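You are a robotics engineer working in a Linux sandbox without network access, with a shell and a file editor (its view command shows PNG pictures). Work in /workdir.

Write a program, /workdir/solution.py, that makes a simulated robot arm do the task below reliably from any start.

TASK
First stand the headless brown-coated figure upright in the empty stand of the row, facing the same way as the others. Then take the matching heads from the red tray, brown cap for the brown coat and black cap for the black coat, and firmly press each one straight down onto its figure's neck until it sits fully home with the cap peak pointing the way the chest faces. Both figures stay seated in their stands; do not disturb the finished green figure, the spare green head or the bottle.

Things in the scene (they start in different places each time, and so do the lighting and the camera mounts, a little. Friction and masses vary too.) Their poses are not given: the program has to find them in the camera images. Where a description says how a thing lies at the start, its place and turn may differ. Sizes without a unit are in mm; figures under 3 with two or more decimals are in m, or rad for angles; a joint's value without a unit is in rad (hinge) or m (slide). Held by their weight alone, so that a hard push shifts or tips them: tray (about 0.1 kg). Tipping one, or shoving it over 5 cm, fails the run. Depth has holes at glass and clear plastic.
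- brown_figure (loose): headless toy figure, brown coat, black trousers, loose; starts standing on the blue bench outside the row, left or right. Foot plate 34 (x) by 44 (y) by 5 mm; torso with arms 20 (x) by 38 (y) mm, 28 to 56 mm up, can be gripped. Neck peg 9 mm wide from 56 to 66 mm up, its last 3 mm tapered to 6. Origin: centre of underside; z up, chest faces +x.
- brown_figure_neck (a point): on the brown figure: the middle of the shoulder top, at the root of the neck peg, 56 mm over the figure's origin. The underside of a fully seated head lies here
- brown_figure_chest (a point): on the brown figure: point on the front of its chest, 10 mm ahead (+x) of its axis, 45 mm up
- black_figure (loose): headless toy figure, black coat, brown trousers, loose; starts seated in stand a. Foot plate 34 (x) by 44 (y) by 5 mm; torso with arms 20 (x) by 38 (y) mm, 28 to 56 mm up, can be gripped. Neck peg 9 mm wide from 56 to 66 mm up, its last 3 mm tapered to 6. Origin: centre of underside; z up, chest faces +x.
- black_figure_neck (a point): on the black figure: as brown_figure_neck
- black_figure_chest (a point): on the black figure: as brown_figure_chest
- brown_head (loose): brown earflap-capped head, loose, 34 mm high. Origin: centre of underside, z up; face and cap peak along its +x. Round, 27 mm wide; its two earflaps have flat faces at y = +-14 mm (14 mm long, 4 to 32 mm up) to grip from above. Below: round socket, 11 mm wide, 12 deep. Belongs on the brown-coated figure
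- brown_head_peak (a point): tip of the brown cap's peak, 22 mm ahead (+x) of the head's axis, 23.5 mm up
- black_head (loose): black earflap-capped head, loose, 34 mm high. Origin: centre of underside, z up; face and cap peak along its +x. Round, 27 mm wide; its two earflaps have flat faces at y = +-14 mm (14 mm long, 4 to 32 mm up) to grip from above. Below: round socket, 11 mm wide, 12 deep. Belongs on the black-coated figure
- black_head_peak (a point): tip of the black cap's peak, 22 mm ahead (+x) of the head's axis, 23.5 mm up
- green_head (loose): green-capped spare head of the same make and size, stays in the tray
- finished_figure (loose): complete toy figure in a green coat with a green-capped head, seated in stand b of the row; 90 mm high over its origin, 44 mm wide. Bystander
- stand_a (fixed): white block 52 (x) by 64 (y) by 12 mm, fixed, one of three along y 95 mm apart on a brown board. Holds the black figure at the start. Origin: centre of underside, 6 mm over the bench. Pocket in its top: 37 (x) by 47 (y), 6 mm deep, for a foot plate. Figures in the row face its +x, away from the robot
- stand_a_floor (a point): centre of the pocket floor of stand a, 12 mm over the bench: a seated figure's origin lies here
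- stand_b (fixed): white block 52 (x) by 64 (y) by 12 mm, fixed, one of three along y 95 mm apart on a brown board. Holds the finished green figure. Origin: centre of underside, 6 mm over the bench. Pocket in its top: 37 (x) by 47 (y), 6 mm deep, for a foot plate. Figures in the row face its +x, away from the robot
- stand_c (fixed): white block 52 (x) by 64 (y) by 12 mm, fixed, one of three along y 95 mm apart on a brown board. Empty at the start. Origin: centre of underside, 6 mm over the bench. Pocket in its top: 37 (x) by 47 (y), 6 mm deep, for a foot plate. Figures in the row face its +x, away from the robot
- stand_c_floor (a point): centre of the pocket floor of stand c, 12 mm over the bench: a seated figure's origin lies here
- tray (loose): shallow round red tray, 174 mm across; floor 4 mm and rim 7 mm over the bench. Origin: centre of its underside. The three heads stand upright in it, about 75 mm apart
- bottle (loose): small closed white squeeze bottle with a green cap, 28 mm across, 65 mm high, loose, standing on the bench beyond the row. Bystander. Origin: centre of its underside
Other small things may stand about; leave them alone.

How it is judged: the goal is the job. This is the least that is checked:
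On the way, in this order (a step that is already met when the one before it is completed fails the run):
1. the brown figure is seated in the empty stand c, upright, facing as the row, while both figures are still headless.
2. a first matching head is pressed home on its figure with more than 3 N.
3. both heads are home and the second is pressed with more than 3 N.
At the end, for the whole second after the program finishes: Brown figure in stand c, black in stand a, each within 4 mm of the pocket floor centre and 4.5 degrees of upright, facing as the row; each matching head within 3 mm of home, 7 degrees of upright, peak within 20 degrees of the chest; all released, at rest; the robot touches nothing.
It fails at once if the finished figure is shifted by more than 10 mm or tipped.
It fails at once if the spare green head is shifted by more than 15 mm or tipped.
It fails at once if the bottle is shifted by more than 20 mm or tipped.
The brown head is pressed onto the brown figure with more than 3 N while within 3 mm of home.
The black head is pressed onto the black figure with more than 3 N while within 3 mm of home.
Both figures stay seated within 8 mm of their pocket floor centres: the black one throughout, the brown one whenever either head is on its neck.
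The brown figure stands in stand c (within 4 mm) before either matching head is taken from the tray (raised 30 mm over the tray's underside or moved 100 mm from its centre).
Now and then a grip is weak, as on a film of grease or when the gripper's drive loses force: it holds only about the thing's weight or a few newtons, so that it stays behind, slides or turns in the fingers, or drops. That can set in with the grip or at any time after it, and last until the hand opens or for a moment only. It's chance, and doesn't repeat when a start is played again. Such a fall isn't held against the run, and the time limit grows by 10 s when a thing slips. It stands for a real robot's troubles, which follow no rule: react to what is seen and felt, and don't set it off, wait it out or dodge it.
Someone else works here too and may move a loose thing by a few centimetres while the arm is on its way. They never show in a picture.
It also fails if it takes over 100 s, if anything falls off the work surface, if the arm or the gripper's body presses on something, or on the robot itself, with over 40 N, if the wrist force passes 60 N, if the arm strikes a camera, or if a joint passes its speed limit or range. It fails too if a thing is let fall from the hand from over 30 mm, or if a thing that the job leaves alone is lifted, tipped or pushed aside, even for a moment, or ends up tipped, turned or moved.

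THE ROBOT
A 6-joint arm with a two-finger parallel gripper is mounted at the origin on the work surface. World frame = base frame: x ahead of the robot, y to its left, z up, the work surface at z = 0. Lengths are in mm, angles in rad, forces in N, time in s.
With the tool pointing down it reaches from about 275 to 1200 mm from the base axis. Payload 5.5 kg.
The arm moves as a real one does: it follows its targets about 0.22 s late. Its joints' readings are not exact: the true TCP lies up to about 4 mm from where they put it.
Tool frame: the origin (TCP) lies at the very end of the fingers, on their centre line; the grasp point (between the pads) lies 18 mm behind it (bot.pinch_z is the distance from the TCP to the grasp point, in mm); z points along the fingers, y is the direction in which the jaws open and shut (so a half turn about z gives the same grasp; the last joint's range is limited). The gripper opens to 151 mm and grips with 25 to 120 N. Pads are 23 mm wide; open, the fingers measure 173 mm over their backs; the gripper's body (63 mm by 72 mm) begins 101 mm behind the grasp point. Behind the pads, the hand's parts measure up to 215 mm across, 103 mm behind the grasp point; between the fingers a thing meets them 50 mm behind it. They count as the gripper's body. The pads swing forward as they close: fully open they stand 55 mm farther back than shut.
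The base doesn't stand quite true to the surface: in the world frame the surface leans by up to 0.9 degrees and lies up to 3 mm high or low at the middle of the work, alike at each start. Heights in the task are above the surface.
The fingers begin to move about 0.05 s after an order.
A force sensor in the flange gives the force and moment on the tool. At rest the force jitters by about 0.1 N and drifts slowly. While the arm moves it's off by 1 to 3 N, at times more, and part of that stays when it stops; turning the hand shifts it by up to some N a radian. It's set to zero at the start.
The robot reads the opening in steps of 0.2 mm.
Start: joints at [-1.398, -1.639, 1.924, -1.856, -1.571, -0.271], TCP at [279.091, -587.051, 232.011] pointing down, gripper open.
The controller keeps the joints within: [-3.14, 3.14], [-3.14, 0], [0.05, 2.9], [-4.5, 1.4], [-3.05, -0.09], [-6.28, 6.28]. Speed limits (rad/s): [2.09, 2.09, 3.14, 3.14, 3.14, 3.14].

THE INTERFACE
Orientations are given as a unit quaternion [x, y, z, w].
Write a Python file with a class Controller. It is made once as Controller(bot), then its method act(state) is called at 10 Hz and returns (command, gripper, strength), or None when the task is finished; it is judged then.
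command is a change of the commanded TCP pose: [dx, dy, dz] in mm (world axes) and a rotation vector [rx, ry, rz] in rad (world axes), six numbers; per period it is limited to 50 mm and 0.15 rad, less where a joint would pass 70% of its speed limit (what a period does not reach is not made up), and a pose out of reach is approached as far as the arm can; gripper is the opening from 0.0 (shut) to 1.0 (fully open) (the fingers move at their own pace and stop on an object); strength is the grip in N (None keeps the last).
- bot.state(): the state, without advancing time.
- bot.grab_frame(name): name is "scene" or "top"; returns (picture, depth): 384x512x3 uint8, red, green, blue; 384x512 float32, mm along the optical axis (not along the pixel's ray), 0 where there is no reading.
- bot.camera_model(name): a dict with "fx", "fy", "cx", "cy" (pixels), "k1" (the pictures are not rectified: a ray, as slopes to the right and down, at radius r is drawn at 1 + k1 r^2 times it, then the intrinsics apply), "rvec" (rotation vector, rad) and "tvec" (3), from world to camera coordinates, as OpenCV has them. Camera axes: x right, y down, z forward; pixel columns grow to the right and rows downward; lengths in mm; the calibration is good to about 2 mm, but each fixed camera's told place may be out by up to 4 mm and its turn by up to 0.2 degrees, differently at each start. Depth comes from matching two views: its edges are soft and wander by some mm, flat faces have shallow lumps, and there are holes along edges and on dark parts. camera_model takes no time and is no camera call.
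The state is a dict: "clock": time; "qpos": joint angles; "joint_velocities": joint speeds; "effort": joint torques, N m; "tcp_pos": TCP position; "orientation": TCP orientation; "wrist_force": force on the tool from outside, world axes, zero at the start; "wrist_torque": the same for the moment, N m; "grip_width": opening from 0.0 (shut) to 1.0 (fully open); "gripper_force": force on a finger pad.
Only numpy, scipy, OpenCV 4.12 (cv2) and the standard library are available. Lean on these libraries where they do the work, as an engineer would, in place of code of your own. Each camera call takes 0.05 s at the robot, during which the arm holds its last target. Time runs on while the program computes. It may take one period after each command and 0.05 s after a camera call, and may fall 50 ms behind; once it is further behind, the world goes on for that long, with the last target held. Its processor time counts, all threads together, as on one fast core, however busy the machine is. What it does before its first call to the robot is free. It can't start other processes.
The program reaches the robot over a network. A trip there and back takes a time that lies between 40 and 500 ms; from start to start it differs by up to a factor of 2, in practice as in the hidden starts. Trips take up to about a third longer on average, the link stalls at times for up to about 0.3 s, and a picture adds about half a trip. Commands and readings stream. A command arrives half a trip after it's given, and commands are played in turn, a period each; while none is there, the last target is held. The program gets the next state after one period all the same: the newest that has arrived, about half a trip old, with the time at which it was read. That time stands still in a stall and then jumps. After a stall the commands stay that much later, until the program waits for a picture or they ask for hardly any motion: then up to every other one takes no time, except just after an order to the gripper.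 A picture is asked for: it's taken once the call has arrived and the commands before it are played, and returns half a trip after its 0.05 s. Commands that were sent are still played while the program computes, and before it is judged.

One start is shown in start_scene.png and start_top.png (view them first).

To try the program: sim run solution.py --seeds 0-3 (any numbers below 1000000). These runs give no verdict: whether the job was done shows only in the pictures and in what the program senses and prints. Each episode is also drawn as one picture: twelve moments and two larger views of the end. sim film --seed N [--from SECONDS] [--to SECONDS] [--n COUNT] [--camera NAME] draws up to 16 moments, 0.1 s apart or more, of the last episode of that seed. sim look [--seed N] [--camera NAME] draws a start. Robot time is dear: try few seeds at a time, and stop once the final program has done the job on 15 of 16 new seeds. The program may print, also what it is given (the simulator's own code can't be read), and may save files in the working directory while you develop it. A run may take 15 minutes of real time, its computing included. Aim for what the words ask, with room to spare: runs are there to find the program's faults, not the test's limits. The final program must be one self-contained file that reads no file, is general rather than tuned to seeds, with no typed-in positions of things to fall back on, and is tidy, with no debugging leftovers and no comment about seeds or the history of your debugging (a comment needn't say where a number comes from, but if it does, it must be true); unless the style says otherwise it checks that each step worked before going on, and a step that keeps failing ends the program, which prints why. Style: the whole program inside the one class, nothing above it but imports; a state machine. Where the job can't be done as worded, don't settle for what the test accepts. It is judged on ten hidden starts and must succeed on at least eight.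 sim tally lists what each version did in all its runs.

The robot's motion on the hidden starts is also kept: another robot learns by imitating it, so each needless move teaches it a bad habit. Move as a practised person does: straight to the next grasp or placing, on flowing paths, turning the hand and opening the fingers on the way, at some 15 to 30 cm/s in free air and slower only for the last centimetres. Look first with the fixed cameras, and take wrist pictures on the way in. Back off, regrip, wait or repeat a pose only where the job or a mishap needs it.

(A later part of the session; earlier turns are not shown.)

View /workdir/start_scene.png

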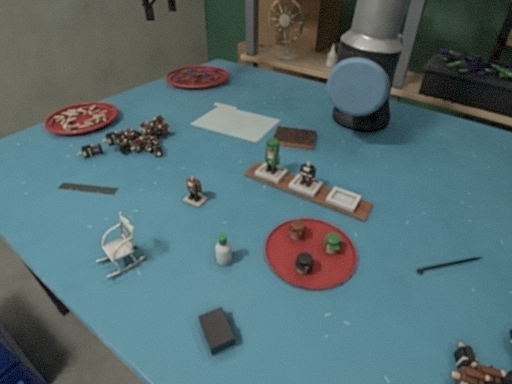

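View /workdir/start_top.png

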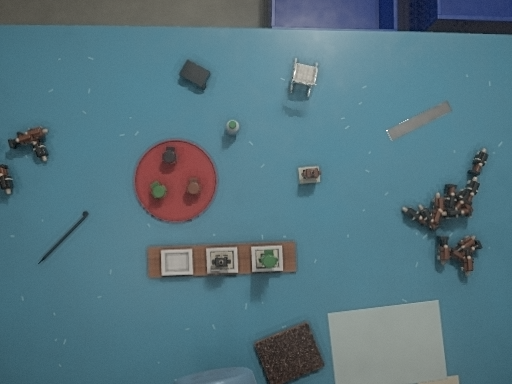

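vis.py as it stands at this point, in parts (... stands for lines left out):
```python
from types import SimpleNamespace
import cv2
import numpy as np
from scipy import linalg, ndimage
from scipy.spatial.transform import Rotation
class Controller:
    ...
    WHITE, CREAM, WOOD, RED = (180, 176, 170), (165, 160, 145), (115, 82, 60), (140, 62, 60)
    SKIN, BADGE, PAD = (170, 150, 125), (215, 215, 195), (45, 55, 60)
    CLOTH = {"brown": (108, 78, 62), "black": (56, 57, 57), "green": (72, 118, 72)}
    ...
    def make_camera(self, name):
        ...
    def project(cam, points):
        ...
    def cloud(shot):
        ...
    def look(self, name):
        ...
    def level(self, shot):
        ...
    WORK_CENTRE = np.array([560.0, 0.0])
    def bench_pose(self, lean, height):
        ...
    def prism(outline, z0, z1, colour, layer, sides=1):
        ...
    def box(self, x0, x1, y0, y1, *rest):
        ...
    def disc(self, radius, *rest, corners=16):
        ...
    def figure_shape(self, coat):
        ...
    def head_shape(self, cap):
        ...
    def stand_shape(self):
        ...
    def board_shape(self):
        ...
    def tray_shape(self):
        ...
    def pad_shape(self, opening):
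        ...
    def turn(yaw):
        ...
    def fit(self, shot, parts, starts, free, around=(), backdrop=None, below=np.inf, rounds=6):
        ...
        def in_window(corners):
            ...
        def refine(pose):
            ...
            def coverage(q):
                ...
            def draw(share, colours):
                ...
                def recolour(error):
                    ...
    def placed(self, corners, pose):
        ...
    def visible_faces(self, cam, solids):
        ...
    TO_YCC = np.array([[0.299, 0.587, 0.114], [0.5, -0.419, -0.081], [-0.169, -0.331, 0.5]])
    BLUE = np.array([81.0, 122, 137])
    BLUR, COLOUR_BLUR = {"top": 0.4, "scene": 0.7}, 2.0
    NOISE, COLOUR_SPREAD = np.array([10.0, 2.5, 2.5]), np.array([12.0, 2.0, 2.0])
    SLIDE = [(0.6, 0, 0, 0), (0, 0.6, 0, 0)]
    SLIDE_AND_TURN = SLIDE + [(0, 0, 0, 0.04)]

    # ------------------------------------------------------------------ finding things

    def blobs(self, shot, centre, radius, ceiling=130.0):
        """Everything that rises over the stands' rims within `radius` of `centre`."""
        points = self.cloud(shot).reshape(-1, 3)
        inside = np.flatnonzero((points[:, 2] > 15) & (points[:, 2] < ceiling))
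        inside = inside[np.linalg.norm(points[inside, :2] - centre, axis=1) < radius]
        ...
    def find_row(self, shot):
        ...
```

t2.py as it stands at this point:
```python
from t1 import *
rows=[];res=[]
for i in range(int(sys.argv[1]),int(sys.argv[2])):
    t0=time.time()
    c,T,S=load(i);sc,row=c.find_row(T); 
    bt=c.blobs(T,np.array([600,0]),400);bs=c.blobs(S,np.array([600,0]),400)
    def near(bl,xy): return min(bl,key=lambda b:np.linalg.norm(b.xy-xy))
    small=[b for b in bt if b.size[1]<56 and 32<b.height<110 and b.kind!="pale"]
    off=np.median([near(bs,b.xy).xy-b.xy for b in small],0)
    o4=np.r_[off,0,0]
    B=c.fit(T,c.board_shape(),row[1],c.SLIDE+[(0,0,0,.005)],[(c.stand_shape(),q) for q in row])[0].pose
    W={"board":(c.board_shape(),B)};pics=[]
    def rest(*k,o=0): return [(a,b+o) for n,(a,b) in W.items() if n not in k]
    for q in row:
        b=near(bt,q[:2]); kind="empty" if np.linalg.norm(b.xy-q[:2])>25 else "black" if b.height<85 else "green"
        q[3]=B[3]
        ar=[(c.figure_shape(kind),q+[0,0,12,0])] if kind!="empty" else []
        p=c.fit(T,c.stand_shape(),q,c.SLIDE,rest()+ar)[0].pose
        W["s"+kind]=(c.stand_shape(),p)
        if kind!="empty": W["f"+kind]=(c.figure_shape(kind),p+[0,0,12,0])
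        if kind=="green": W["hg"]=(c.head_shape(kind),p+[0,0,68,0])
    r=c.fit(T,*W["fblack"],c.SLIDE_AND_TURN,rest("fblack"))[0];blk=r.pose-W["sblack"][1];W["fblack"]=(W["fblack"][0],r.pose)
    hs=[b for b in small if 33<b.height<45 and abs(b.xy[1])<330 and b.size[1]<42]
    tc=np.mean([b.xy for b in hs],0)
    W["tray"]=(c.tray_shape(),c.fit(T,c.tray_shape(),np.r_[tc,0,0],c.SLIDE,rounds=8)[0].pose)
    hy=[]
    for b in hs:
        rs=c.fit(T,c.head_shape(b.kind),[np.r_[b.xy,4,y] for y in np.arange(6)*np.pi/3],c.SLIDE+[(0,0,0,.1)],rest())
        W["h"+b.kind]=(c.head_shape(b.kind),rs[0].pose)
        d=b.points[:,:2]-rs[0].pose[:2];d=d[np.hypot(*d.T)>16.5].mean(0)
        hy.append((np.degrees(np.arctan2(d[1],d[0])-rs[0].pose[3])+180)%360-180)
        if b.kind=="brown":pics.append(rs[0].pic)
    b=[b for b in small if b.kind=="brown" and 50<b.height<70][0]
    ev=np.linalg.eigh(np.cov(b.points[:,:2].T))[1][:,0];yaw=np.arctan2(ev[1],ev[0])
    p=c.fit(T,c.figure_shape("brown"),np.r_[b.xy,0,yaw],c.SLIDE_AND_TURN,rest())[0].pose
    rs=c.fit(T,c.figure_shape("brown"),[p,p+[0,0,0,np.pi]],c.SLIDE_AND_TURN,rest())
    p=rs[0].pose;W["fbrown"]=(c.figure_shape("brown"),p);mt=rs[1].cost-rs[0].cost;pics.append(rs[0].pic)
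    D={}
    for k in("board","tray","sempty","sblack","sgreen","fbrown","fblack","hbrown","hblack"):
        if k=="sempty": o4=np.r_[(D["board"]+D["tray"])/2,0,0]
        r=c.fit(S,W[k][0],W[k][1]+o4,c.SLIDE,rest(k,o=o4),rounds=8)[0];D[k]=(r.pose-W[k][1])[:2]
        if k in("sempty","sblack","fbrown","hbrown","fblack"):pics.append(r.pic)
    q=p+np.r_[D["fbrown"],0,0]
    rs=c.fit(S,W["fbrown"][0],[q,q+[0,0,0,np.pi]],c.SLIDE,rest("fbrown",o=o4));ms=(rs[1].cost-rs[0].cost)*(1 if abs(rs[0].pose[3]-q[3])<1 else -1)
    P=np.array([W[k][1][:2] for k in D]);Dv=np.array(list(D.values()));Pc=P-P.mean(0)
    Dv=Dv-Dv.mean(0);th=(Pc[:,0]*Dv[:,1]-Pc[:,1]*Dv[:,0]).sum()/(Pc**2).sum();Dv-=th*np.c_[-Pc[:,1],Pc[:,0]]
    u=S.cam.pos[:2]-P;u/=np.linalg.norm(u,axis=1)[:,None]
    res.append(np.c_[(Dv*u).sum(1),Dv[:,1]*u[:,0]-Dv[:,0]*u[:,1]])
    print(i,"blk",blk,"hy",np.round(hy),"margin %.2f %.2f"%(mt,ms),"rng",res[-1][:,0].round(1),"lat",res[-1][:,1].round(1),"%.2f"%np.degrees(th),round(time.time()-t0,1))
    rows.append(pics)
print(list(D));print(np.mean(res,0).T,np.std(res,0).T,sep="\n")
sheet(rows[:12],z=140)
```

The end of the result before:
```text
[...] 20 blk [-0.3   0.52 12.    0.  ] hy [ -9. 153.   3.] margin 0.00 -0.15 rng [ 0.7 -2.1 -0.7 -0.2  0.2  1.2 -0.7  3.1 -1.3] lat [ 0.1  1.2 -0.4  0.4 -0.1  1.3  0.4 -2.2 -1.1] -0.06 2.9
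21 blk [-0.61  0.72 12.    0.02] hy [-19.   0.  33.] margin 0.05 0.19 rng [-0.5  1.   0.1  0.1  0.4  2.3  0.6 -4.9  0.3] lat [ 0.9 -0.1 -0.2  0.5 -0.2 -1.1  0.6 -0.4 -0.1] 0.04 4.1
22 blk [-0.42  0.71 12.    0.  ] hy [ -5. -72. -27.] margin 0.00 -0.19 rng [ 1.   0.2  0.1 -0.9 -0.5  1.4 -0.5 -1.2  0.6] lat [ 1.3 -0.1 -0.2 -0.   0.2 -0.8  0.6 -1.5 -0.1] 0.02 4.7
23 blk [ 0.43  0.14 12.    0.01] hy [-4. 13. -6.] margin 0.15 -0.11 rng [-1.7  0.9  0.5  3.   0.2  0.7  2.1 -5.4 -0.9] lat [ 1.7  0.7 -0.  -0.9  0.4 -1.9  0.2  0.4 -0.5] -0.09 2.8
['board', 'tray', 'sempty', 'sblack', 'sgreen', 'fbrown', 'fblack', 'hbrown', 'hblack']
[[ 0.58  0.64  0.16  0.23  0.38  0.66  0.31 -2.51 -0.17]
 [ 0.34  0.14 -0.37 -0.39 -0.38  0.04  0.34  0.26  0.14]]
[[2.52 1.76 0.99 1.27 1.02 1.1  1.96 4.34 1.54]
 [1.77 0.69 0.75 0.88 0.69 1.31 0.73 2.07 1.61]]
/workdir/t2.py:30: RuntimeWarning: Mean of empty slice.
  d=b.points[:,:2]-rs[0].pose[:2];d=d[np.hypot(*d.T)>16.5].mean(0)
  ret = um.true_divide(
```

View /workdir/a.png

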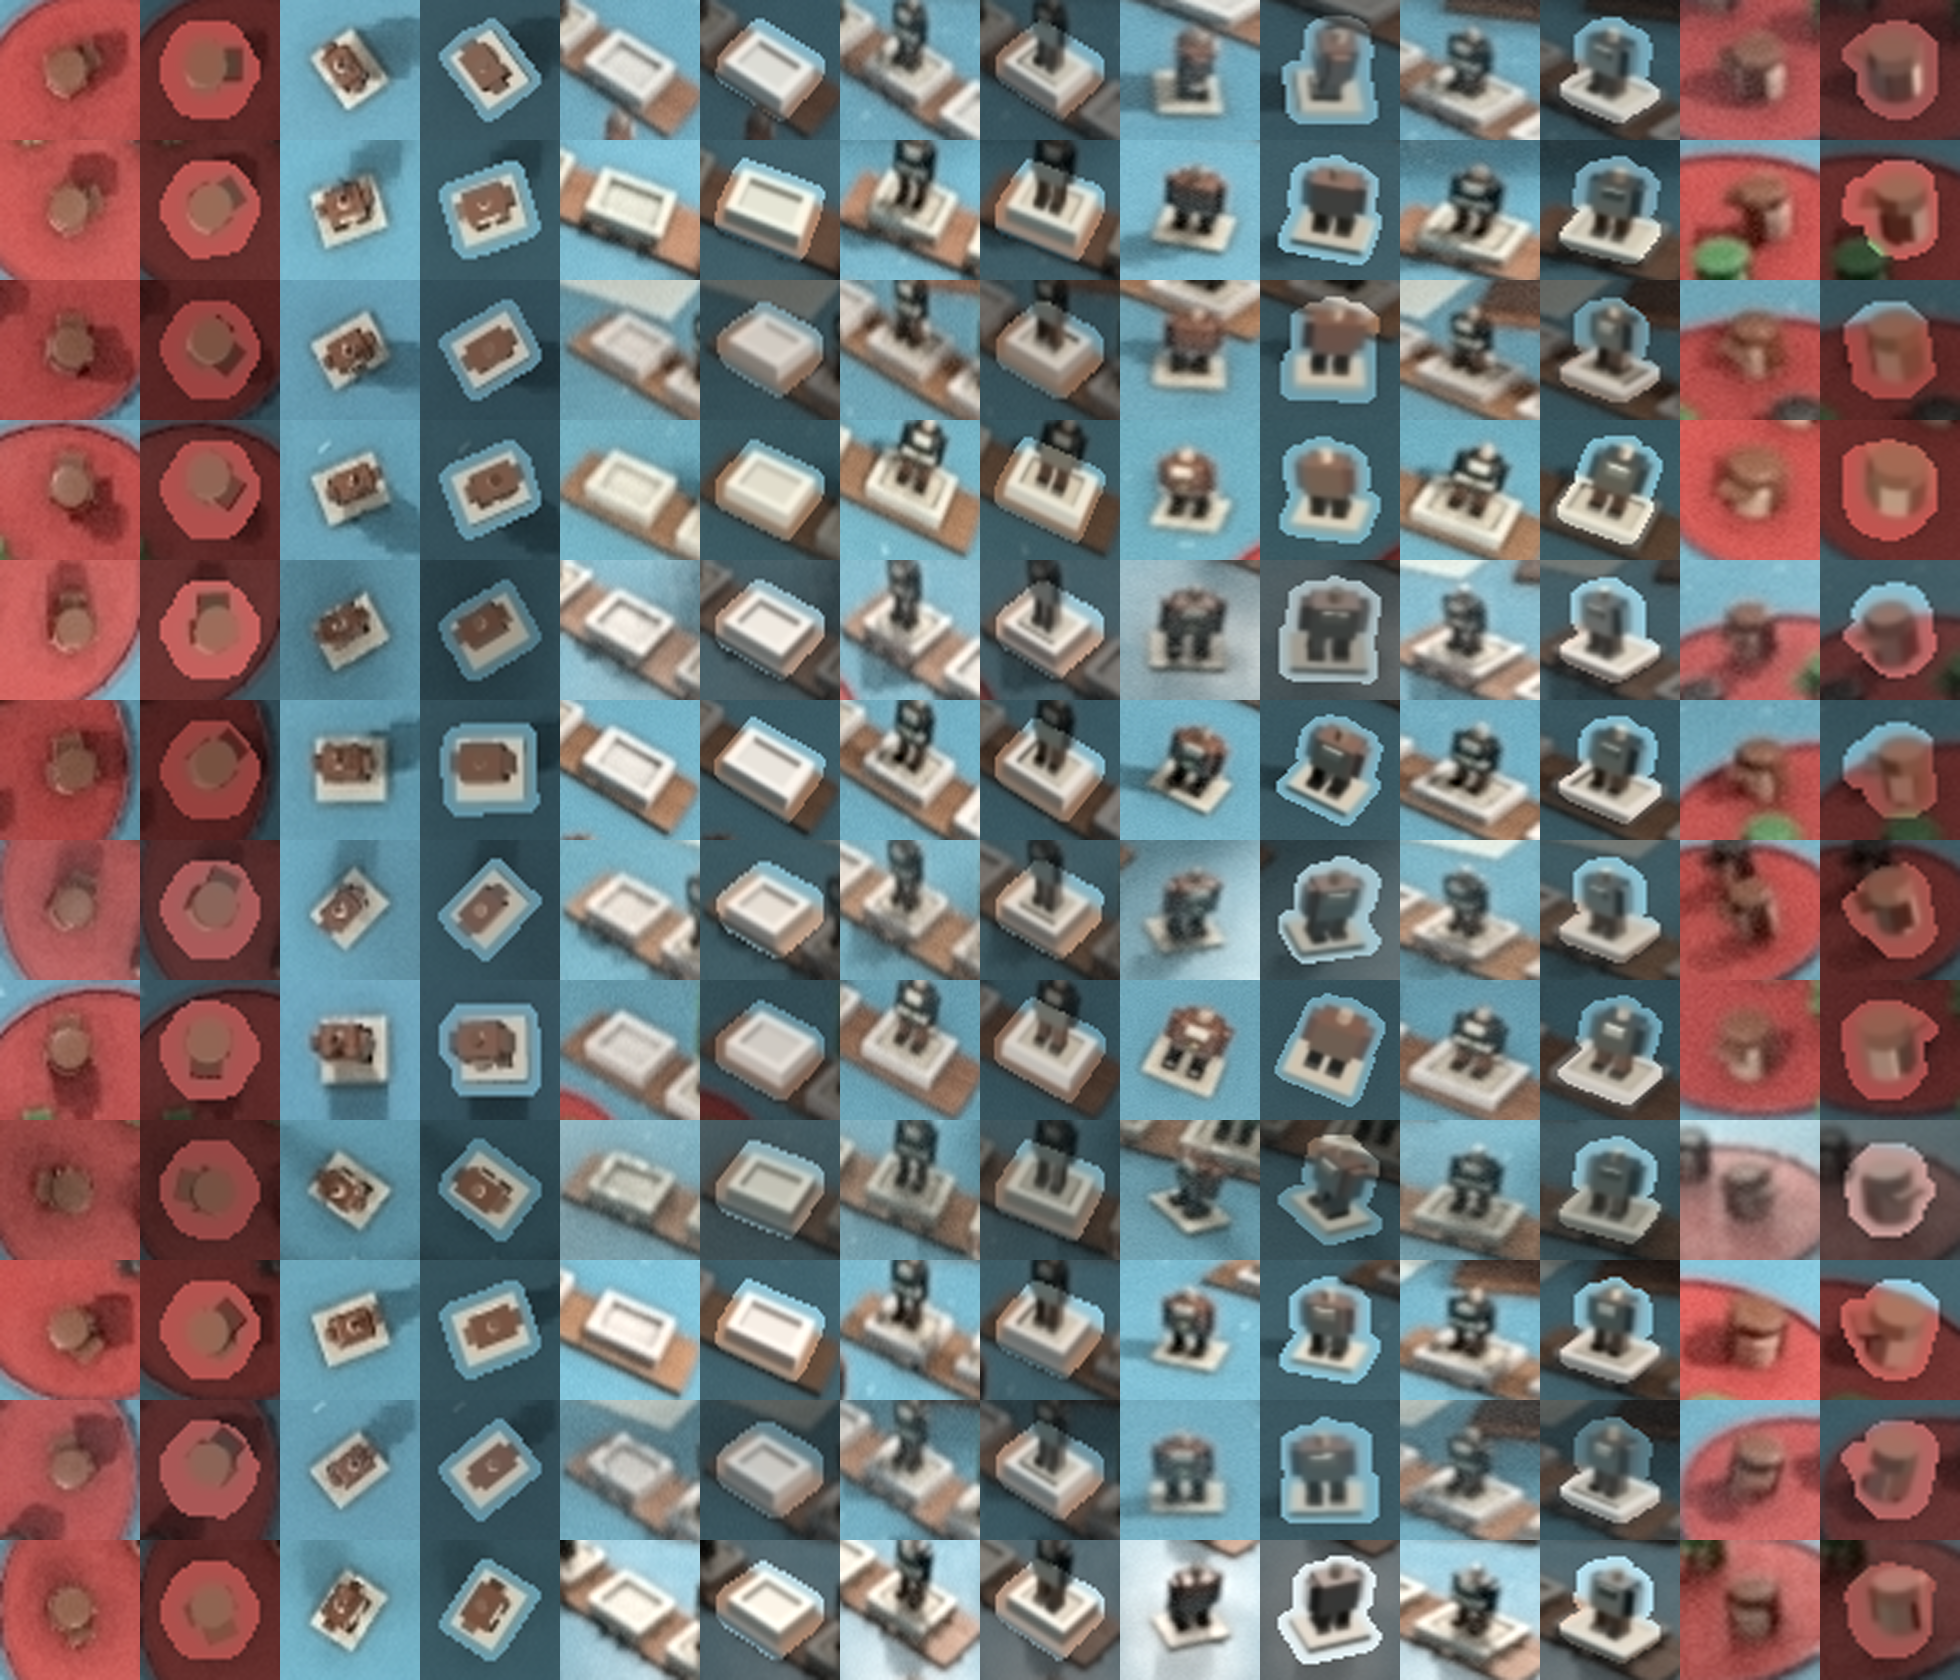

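```bash
cd /workdir; python3 - <<'E'
s=open("vis.py").read()
a=s.index("    def fit(");b=s.index("    # ------------------------------------------------------------------ finding")
s=s[:a]+'''    def fit(self, shot, parts, starts, free, around=(), backdrop=None, below=np.inf, rounds=5):
        """Find a shape's pose (x, y, z, yaw) by drawing it and comparing with the picture.

        Each of `starts` is refined along the directions `free`, with the colours of the faces
        solved for at every step; the results come back best first. `around` lists other shapes,
        as (parts, pose), and `backdrop` is an earlier shot of what lies behind. Only the shape
        up to the height `below` is compared."""
        cam, fine, margin = shot.cam, 4, 8
        starts, free = np.atleast_2d(starts).astype(float), np.array(free, float)
        mask = np.zeros((384, 512), np.uint8)
        for start in starts:
            for part in parts:
                corners = self.placed(np.minimum(part.corners, (np.inf, np.inf, below)), start)
                hull = cv2.convexHull(np.int32(self.project(cam, corners) * 16))
                cv2.fillConvexPoly(mask, hull, 1, shift=4)
        u, v, w, h = np.add(cv2.boundingRect(mask), (-margin, -margin, 2 * margin, 2 * margin))
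        if min(u, v) < 0 or u + w > 512 or v + h > 384:
            return [SimpleNamespace(pose=start, cost=np.inf) for start in starts]
        window = np.s_[v:v + h, u:u + w]
        distance = cv2.distanceTransform(1 - mask[window], cv2.DIST_L2, 3)
        used = (distance <= 3.5) & (cv2.erode(mask[window], np.ones((31, 31), np.uint8)) == 0)
        picture = self.channels(shot, window)
        target = picture[used].T
        trust = np.ones_like(target) / self.NOISE[cam.name][:, None]
        trust[3] *= shot.depth[window][used] > 0
        background, texture = np.r_[self.TO_YCC @ self.BLUE, 0], 0
        if backdrop is not None:
            behind, rim = self.channels(backdrop, window), distance > 5
            behind[..., :3] *= np.median(picture[rim, 0] / (behind[rim, 0] + 1))
            background = behind[used].mean(0)
            texture = (behind[used] - background).T
        cells = np.arange(h * fine)[:, None] // fine * w + np.arange(w * fine) // fine
        own = np.concatenate([part.corners for part in parts])

        def in_window(corners):
            return self.project(cam, corners) - (u, v)

        def in_sight(corners):
            pixels = in_window(corners)
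            return (pixels.max(0) > 0).all() and (pixels.min(0) < (w, h)).all()

        def blur(image, channel):
            sigma = self.BLUR[cam.name][channel]
            return cv2.GaussianBlur(image, (2 * round(2.5 * sigma) + 1,) * 2, sigma)[used]

        others = [(part, self.placed(part.corners, pose)) for group, pose in around for part in group]
        others = [(part, corners) for part, corners in others if in_sight(corners)]
        fixed = np.concatenate([corners for _, corners in others] + [np.empty((0, 3))])
        reach = blur(used * 1.0, 1)

        def refine(pose):
            faces, nominal, ground = self.visible_faces(
                cam, [(part, self.placed(part.corners, pose)) for part in parts] + others)
            count = len(nominal)
            nominal[0] = background
            shading = nominal * (0.35, 0.35, 0.35, 0)
            stiffness = np.zeros((count, 4, count, 4))
            stiffness[range(count), :, range(count)] = np.linalg.inv(
                shading[:, :, None] * shading[:, None, :] + np.diag(self.FACE_SPREAD ** 2))
            stiffness = stiffness.reshape(4 * count, -1)

            def coverage(q):
                pixels = (in_window(np.r_[self.placed(own, q), fixed]) + 0.5) * fine - 0.5
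                pixels = np.int32(np.round(pixels * 16))
                canvas = np.zeros(cells.shape, np.uint8)
                for face, label in faces:
                    cv2.fillConvexPoly(canvas, pixels[face], label, shift=4)
                share = np.bincount((cells * count + canvas).ravel(), minlength=h * w * count)
                return share.reshape(h, w, count).astype(np.float32) / fine ** 2

            def draw(cover, colours):
                image, bare = cover @ np.float32(colours), cover[..., 0].copy()
                return np.array([blur(image[..., c].copy(), c) for c in range(4)]) \\
                    + np.array([blur(bare, c) for c in range(4)]) * texture

            def recolour(error):
                pull = (weighted @ error[:, :, None])[..., 0].T.ravel()
                return linalg.cho_solve(factor, pull, check_finite=False).reshape(count, 4)

            weight = trust ** 2
            for step in range(rounds + 1):
                cover = coverage(pose)
                share = np.array([blur(cover, c) for c in (0, 1, 3)], float)[[0, 1, 1, 2]]
                weighted = share.transpose(0, 2, 1) * weight[:, None]
                normal = stiffness.copy()
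                for c in range(4):
                    normal[c::4, c::4] += weighted[c] @ share[c]
                factor = linalg.cho_factor(normal, check_finite=False)
                tint = recolour(target - draw(cover, nominal))
                drawn = draw(cover, nominal + tint)
                error = target - drawn
                # Ground that is darker than drawn is taken to lie in shadow: its brightness then
                # counts for little, and the colour that it loses along with it is allowed for.
                shaded = share[0] @ ground * (error[0] < 0)
                lit = (share[0] * ground) @ (nominal + tint)
                lost = np.zeros((h, w, 2))
                lost[used] = (shaded * error[0] / (lit[:, 0] + 5))[:, None] * lit[:, 1:3]
                error[1:3] -= blur(lost, 1).T / reach
                scale = trust * (1 - np.outer((0.75, 0, 0, 0), shaded))
                size = (error * scale) ** 2
                weight = scale ** 2 / (1 + size / 2)
                if step == rounds:
                    break
                changes = np.array([draw(coverage(pose + d), nominal + tint) - drawn for d in free])
                slopes = np.array([(d - (share @ recolour(d).T[:, :, None])[..., 0]).ravel() for d in changes])
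                changes = changes.reshape(len(free), -1) * weight.ravel()
                move = np.linalg.solve(changes @ slopes.T + 1e-3 * np.eye(len(free)), changes @ error.ravel())
                pose = pose + np.clip(1.5 * move, -4, 4) @ free
            cost = 2 * np.log1p(size / 2).sum() + tint.ravel() @ stiffness @ tint.ravel()
            im = picture * 0.5; im[used] = drawn.T; back = np.linalg.inv(self.TO_YCC).T  #DBG
            return SimpleNamespace(pose=pose, cost=cost / used.sum(), pic=(picture[..., :3] @ back, im[..., :3] @ back))

        return sorted(map(refine, starts), key=lambda result: result.cost)

    def channels(self, shot, window):
        """Brightness, two colour differences and height over the bench, for part of a shot."""
        cam, depth = shot.cam, shot.depth[window]
        height = (cam.rays[window] @ cam.rot[:, 2] * depth + cam.pos[2]) * (depth > 0)
        return np.dstack([shot.rgb[window] @ self.TO_YCC.T, height])

    def placed(self, corners, pose):
        return corners @ self.turn(pose[3]).T + pose[:3]

    def visible_faces(self, cam, solids):
        """The faces turned to the camera in drawing order, as (corner numbers, label); each label's
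        nominal colour and height; and which labels are ground. Label 0 is the background."""
        faces, looks, ground, first = [], [np.zeros(4)], [1.0], 0
        for part, corners in solids:
            rank = part.layer, -np.linalg.norm(corners.mean(0)[:2] - cam.pos[:2])
            a, b, c = corners[[face[:3] for face, _ in part.faces]].transpose(1, 0, 2)
            facing = (np.cross(b - a, c - b) * (cam.pos - a)).sum(1) > 0
            labels = {}
            for (face, group), seen in zip(part.faces, facing):
                if seen and group not in labels:
                    labels[group] = len(looks)
                    looks.append([*self.TO_YCC @ part.colour * (0.7 if group else 1), corners[face, 2].mean()])
                    ground.append(float(part.layer == 0))
                if seen:
                    faces.append((rank, face + first, labels[group]))
            first += len(corners)
        faces.sort(key=lambda face: face[0])
        return [face[1:] for face in faces], np.array(looks), np.array(ground)

    TO_YCC = np.array([[0.299, 0.587, 0.114], [0.5, -0.419, -0.081], [-0.169, -0.331, 0.5]])
    BLUE = np.array([81.0, 122, 137])
    BLUR = {"top": (0.4, 2.0, 2.0, 1.2), "scene": (0.7, 2.0, 2.0, 1.0)}
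    NOISE = {"top": np.array([10, 2.5, 2.5, 5]), "scene": np.array([10, 2.5, 2.5, 7])}
    FACE_SPREAD = np.array([12.0, 2.0, 2.0, 1.5])
    SLIDE = [(0.7, 0, 0, 0), (0, 0.7, 0, 0)]
    SLIDE_AND_TURN = SLIDE + [(0, 0, 0, 0.04)]

'''+s[b:]
open("vis.py","w").write(s)
s=open("t2.py").read()
s=s.replace('''[np.r_[b.xy,4,y] for y in np.arange(6)*np.pi/3]''','''[np.r_[b.xy,4,y] for y in np.arange(6)*np.pi/3]''').replace('for k in("board","tray",','for k in("tray",').replace('''        if k=="sempty": o4=np.r_[(D["board"]+D["tray"])/2,0,0]\n''','').replace("rounds=8","rounds=6")
s=s.replace("Dv=Dv-Dv.mean(0);th=(Pc[:,0]*Dv[:,1]-Pc[:,1]*Dv[:,0]).sum()/(Pc**2).sum()","Pc=P-P[:5].mean(0);Dv=Dv-Dv[:5].mean(0);th=(Pc[:5,0]*Dv[:5,1]-Pc[:5,1]*Dv[:5,0]).sum()/(Pc[:5]**2).sum()")
open("t2.py","w").write(s)
E
export OMP_NUM_THREADS=1 OPENBLAS_NUM_THREADS=1; python3 t2.py 0 24
```

View /workdir/a.png

```text
0 blk [-0.05 -0.33 12.   -0.01] hy [ 4.  3. -3.] margin 0.07 0.05 rng [-1.4 -0.2  1.   0.9 -0.1  1.1 -4.5  0.9] lat [ 0.8 -0.3 -0.5  0.   0.2 -0.3  1.1 -0.2] 0.07 1.0
1 blk [-0.42 -0.6  12.    0.  ] hy [-7. -1.  1.] margin 0.23 -0.07 rng [-0.3  0.8 -0.3 -0.3  1.   3.1 -1.6 -1.3] lat [ 0.9 -1.2  1.  -0.7  0.1  0.4  0.1  1.3] 0.02 1.0
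2 blk [ 0.25 -0.41 12.   -0.  ] hy [ 19. -96.  -1.] margin 0.03 0.05 rng [-0.3 -1.3 -0.1  1.   0.8  1.  -0.8 -1.8] lat [ 0.8 -0.3 -1.3  0.6  0.7  2.9  3.5  3. ] 0.20 1.0
3 blk [-0.97  0.21 12.    0.01] hy [ 7. -7.  2.] margin 0.01 -0.16 rng [-0.6  0.2  0.   0.   0.2  4.7 -2.6 -2.4] lat [-0.1 -0.4  0.2  0.4 -0.2  0.2 -0.1  0.1] 0.14 0.9
4 blk [ 1.44 -0.05 12.   -0.  ] hy [ 2.  1. -2.] margin 0.09 0.17 rng [-1.1  0.1  0.5 -0.1  0.6  1.9  3.7 -0.8] lat [ 0.6  0.  -0.6 -0.8  1.1 -0.4 -1.7  1. ] 0.22 0.9
5 blk [ 0.13 -0.3  12.   -0.02] hy [ 3. 44.  7.] margin 0.07 0.22 rng [ 0.1 -0.3  0.4  1.  -0.2  2.9  1.5 -1. ] lat [ 1.9 -0.6 -0.7 -0.1 -0.5  1.5  3.9  2.4] 0.28 0.9
6 blk [ 0.28  0.62 12.    0.03] hy [ 2. -4.  4.] margin 0.13 0.26 rng [ 0.1  0.7 -0.  -0.4  0.2  1.8 -5.1  3.2] lat [ 1.2 -0.4 -0.2 -0.4 -0.1  0.9 -2.3 -0.3] -0.16 0.9
7 blk [ 0.13  0.49 12.    0.01] hy [ 3. -7. -3.] margin 0.17 -0.16 rng [-0.1  0.   0.2 -1.   0.8  2.  -1.9  0.6] lat [ 1.1 -0.9 -0.3 -0.2  0.8 -0.   0.9  1. ] -0.42 1.0
8 blk [ 0.53 -0.41 12.    0.01] hy [-9.  0. -7.] margin 0.11 0.11 rng [ 0.4 -0.3  0.5  0.2 -0.4  3.2  1.7  0.6] lat [ 0.3  0.6  0.1 -1.  -0.1  0.5  1.2  0.1] 0.11 0.9
9 blk [ 0.57  0.38 12.   -0.01] hy [-1. -4. 10.] margin 0.04 -0.14 rng [-0.4  0.6 -0.1 -0.4  0.3  0.3 -2.9  0.6] lat [-0.1  0.1 -0.4  0.2  0.1  1.3 -0.9 -0. ] 0.30 0.9
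10 blk [-0.35  0.82 12.   -0.02] hy [-5. nan  5.] margin 0.02 0.13 rng [-1.  -1.2 -0.2  1.4  1.3  0.4 -1.7  2.1] lat [-0.9  0.7  0.2 -0.1 -0.2  2.5 -4.9 -1.9] 0.43 0.9
11 blk [ 0.41 -0.05 12.    0.01] hy [-3. -2. -7.] margin 0.18 -0.01 rng [ 1.  -0.7 -0.5  0.7 -0.3  2.1 -3.9 -1.1] lat [ 0.4 -0.7  0.5  0.8 -1.3  0.2  0.5  1.1] 0.07 0.8
12 blk [ 0.39 -0.03 12.    0.  ] hy [9. 0. 2.] margin 0.11 0.25 rng [-1.2 -0.3  0.9  0.9 -0.5  1.5  0.3 -0.7] lat [ 0.3  0.3 -0.1 -0.2 -0.3  1.1 -1.7 -0.5] 0.26 0.8
13 blk [ 0.09  0.22 12.    0.02] hy [-5.  5.  1.] margin 0.01 0.14 rng [-1.  -0.4  0.5 -0.2  1.1  3.3 -3.6  2.2] lat [ 0.3  0.1 -0.8  0.1  0.6 -0.2  0.4  2.2] -0.10 0.8
14 blk [ 0.92 -0.37 12.    0.01] hy [-2. -4.  0.] margin 0.22 0.25 rng [-0.7  0.1  0.9  0.6 -1.   3.7 -1.4 -0.2] lat [ 0.5  0.2 -0.6 -0.2  0.3  0.9 -0.6 -1.4] -0.08 0.8
15 blk [-0.48  0.41 12.    0.01] hy [-6. 10. -1.] margin 0.02 0.15 rng [-1.1 -0.5  0.3  1.3 -0.   1.9 -3.8 -1.1] lat [ 0.4  0.1 -0.6 -0.2  0.5  1.2 -0.3 -0.2] -0.13 0.9
16 blk [-0.07  0.22 12.    0.01] hy [ 4. -2.  4.] margin 0.08 0.37 rng [-0.4  0.4 -0.7  0.2  0.5  0.2  1.9 -2. ] lat [-0.   0.3  0.  -0.3 -0.1  1.2 -0.2  0. ] 0.28 0.9
17 blk [ 0.34 -0.8  12.   -0.01] hy [116.  28.  62.] margin 0.08 0.02 rng [-1.1  0.5  0.6 -0.1  0.7  4.1  1.7 -0.6] lat [-0.8 -0.4 -0.7  0.7  0.8  1.  -1.6  0.3] 0.15 0.9
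18 blk [ 0.37 -0.06 12.   -0.  ] hy [1. 1. 3.] margin 0.23 -0.05 rng [-0.5 -0.2 -0.3  0.3  0.7  1.7  2.3 -1.7] lat [ 0.3 -0.1  0.2 -0.6  0.2  0.5 -1.5 -1. ] -0.04 0.9
19 blk [ 0.65 -0.71 12.    0.03] hy [12. -6.  6.] margin 0.33 -0.02 rng [ 0.1  0.2  0.5  0.1 -0.5  3.8  3.7  1.7] lat [ 1.1 -0.2 -1.  -0.3  0.5  1.6 -1.7 -1.3] -0.09 0.9
20 blk [-0.69  0.19 12.   -0.01] hy [-5.  1.  2.] margin 0.14 0.19 rng [ 0.9 -0.4 -0.4  0.3 -0.4  0.9  0.3 -1.1] lat [ 0.6  0.2 -0.6 -0.3  0.4  0.3  1.4 -2.4] -0.17 0.9
21 blk [-1.17  0.45 12.    0.03] hy [-13.  -2.   0.] margin 0.09 0.19 rng [-0.  -0.2 -0.1 -0.3  0.5  2.3 -2.3  0. ] lat [-0.7  0.3  0.   0.1 -0.   0.7 -1.6 -1. ] 0.44 1.0
22 blk [-1.01  1.51 12.   -0.  ] hy [-4. -1.  4.] margin 0.04 -0.23 rng [-0.7  0.2  0.3 -0.1  0.3  4.6 -1.1 -0.6] lat [-0.3 -0.2 -0.3  0.6  0.  -0.  -1.9  0.4] 0.07 0.9
23 blk [-0.23  0.01 12.    0.01] hy [17. -0.  3.] margin 0.14 -0.14 rng [-1.2 -0.6  1.8  0.1 -0.4  1.5 -1.3  1. ] lat [ 0.8 -0.  -0.2  0.3 -0.6  0.  -0.3  0.2] 0.02 0.8
['tray', 'sempty', 'sblack', 'sgreen', 'fbrown', 'fblack', 'hbrown', 'hblack']
[[-0.44 -0.11  0.25  0.25  0.22  2.25 -0.9  -0.15]
 [ 0.39 -0.12 -0.28 -0.07  0.11  0.75 -0.35  0.11]]
[[0.65 0.52 0.55 0.59 0.58 1.3  2.49 1.42]
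 [0.65 0.45 0.5  0.47 0.51 0.83 1.84 1.29]]
/workdir/t2.py:30: RuntimeWarning: Mean of empty slice.
  d=b.points[:,:2]-rs[0].pose[:2];d=d[np.hypot(*d.T)>16.5].mean(0)
numpy/_core/_methods.py:136: RuntimeWarning: invalid value encountered in divide
  ret = um.true_divide(
```

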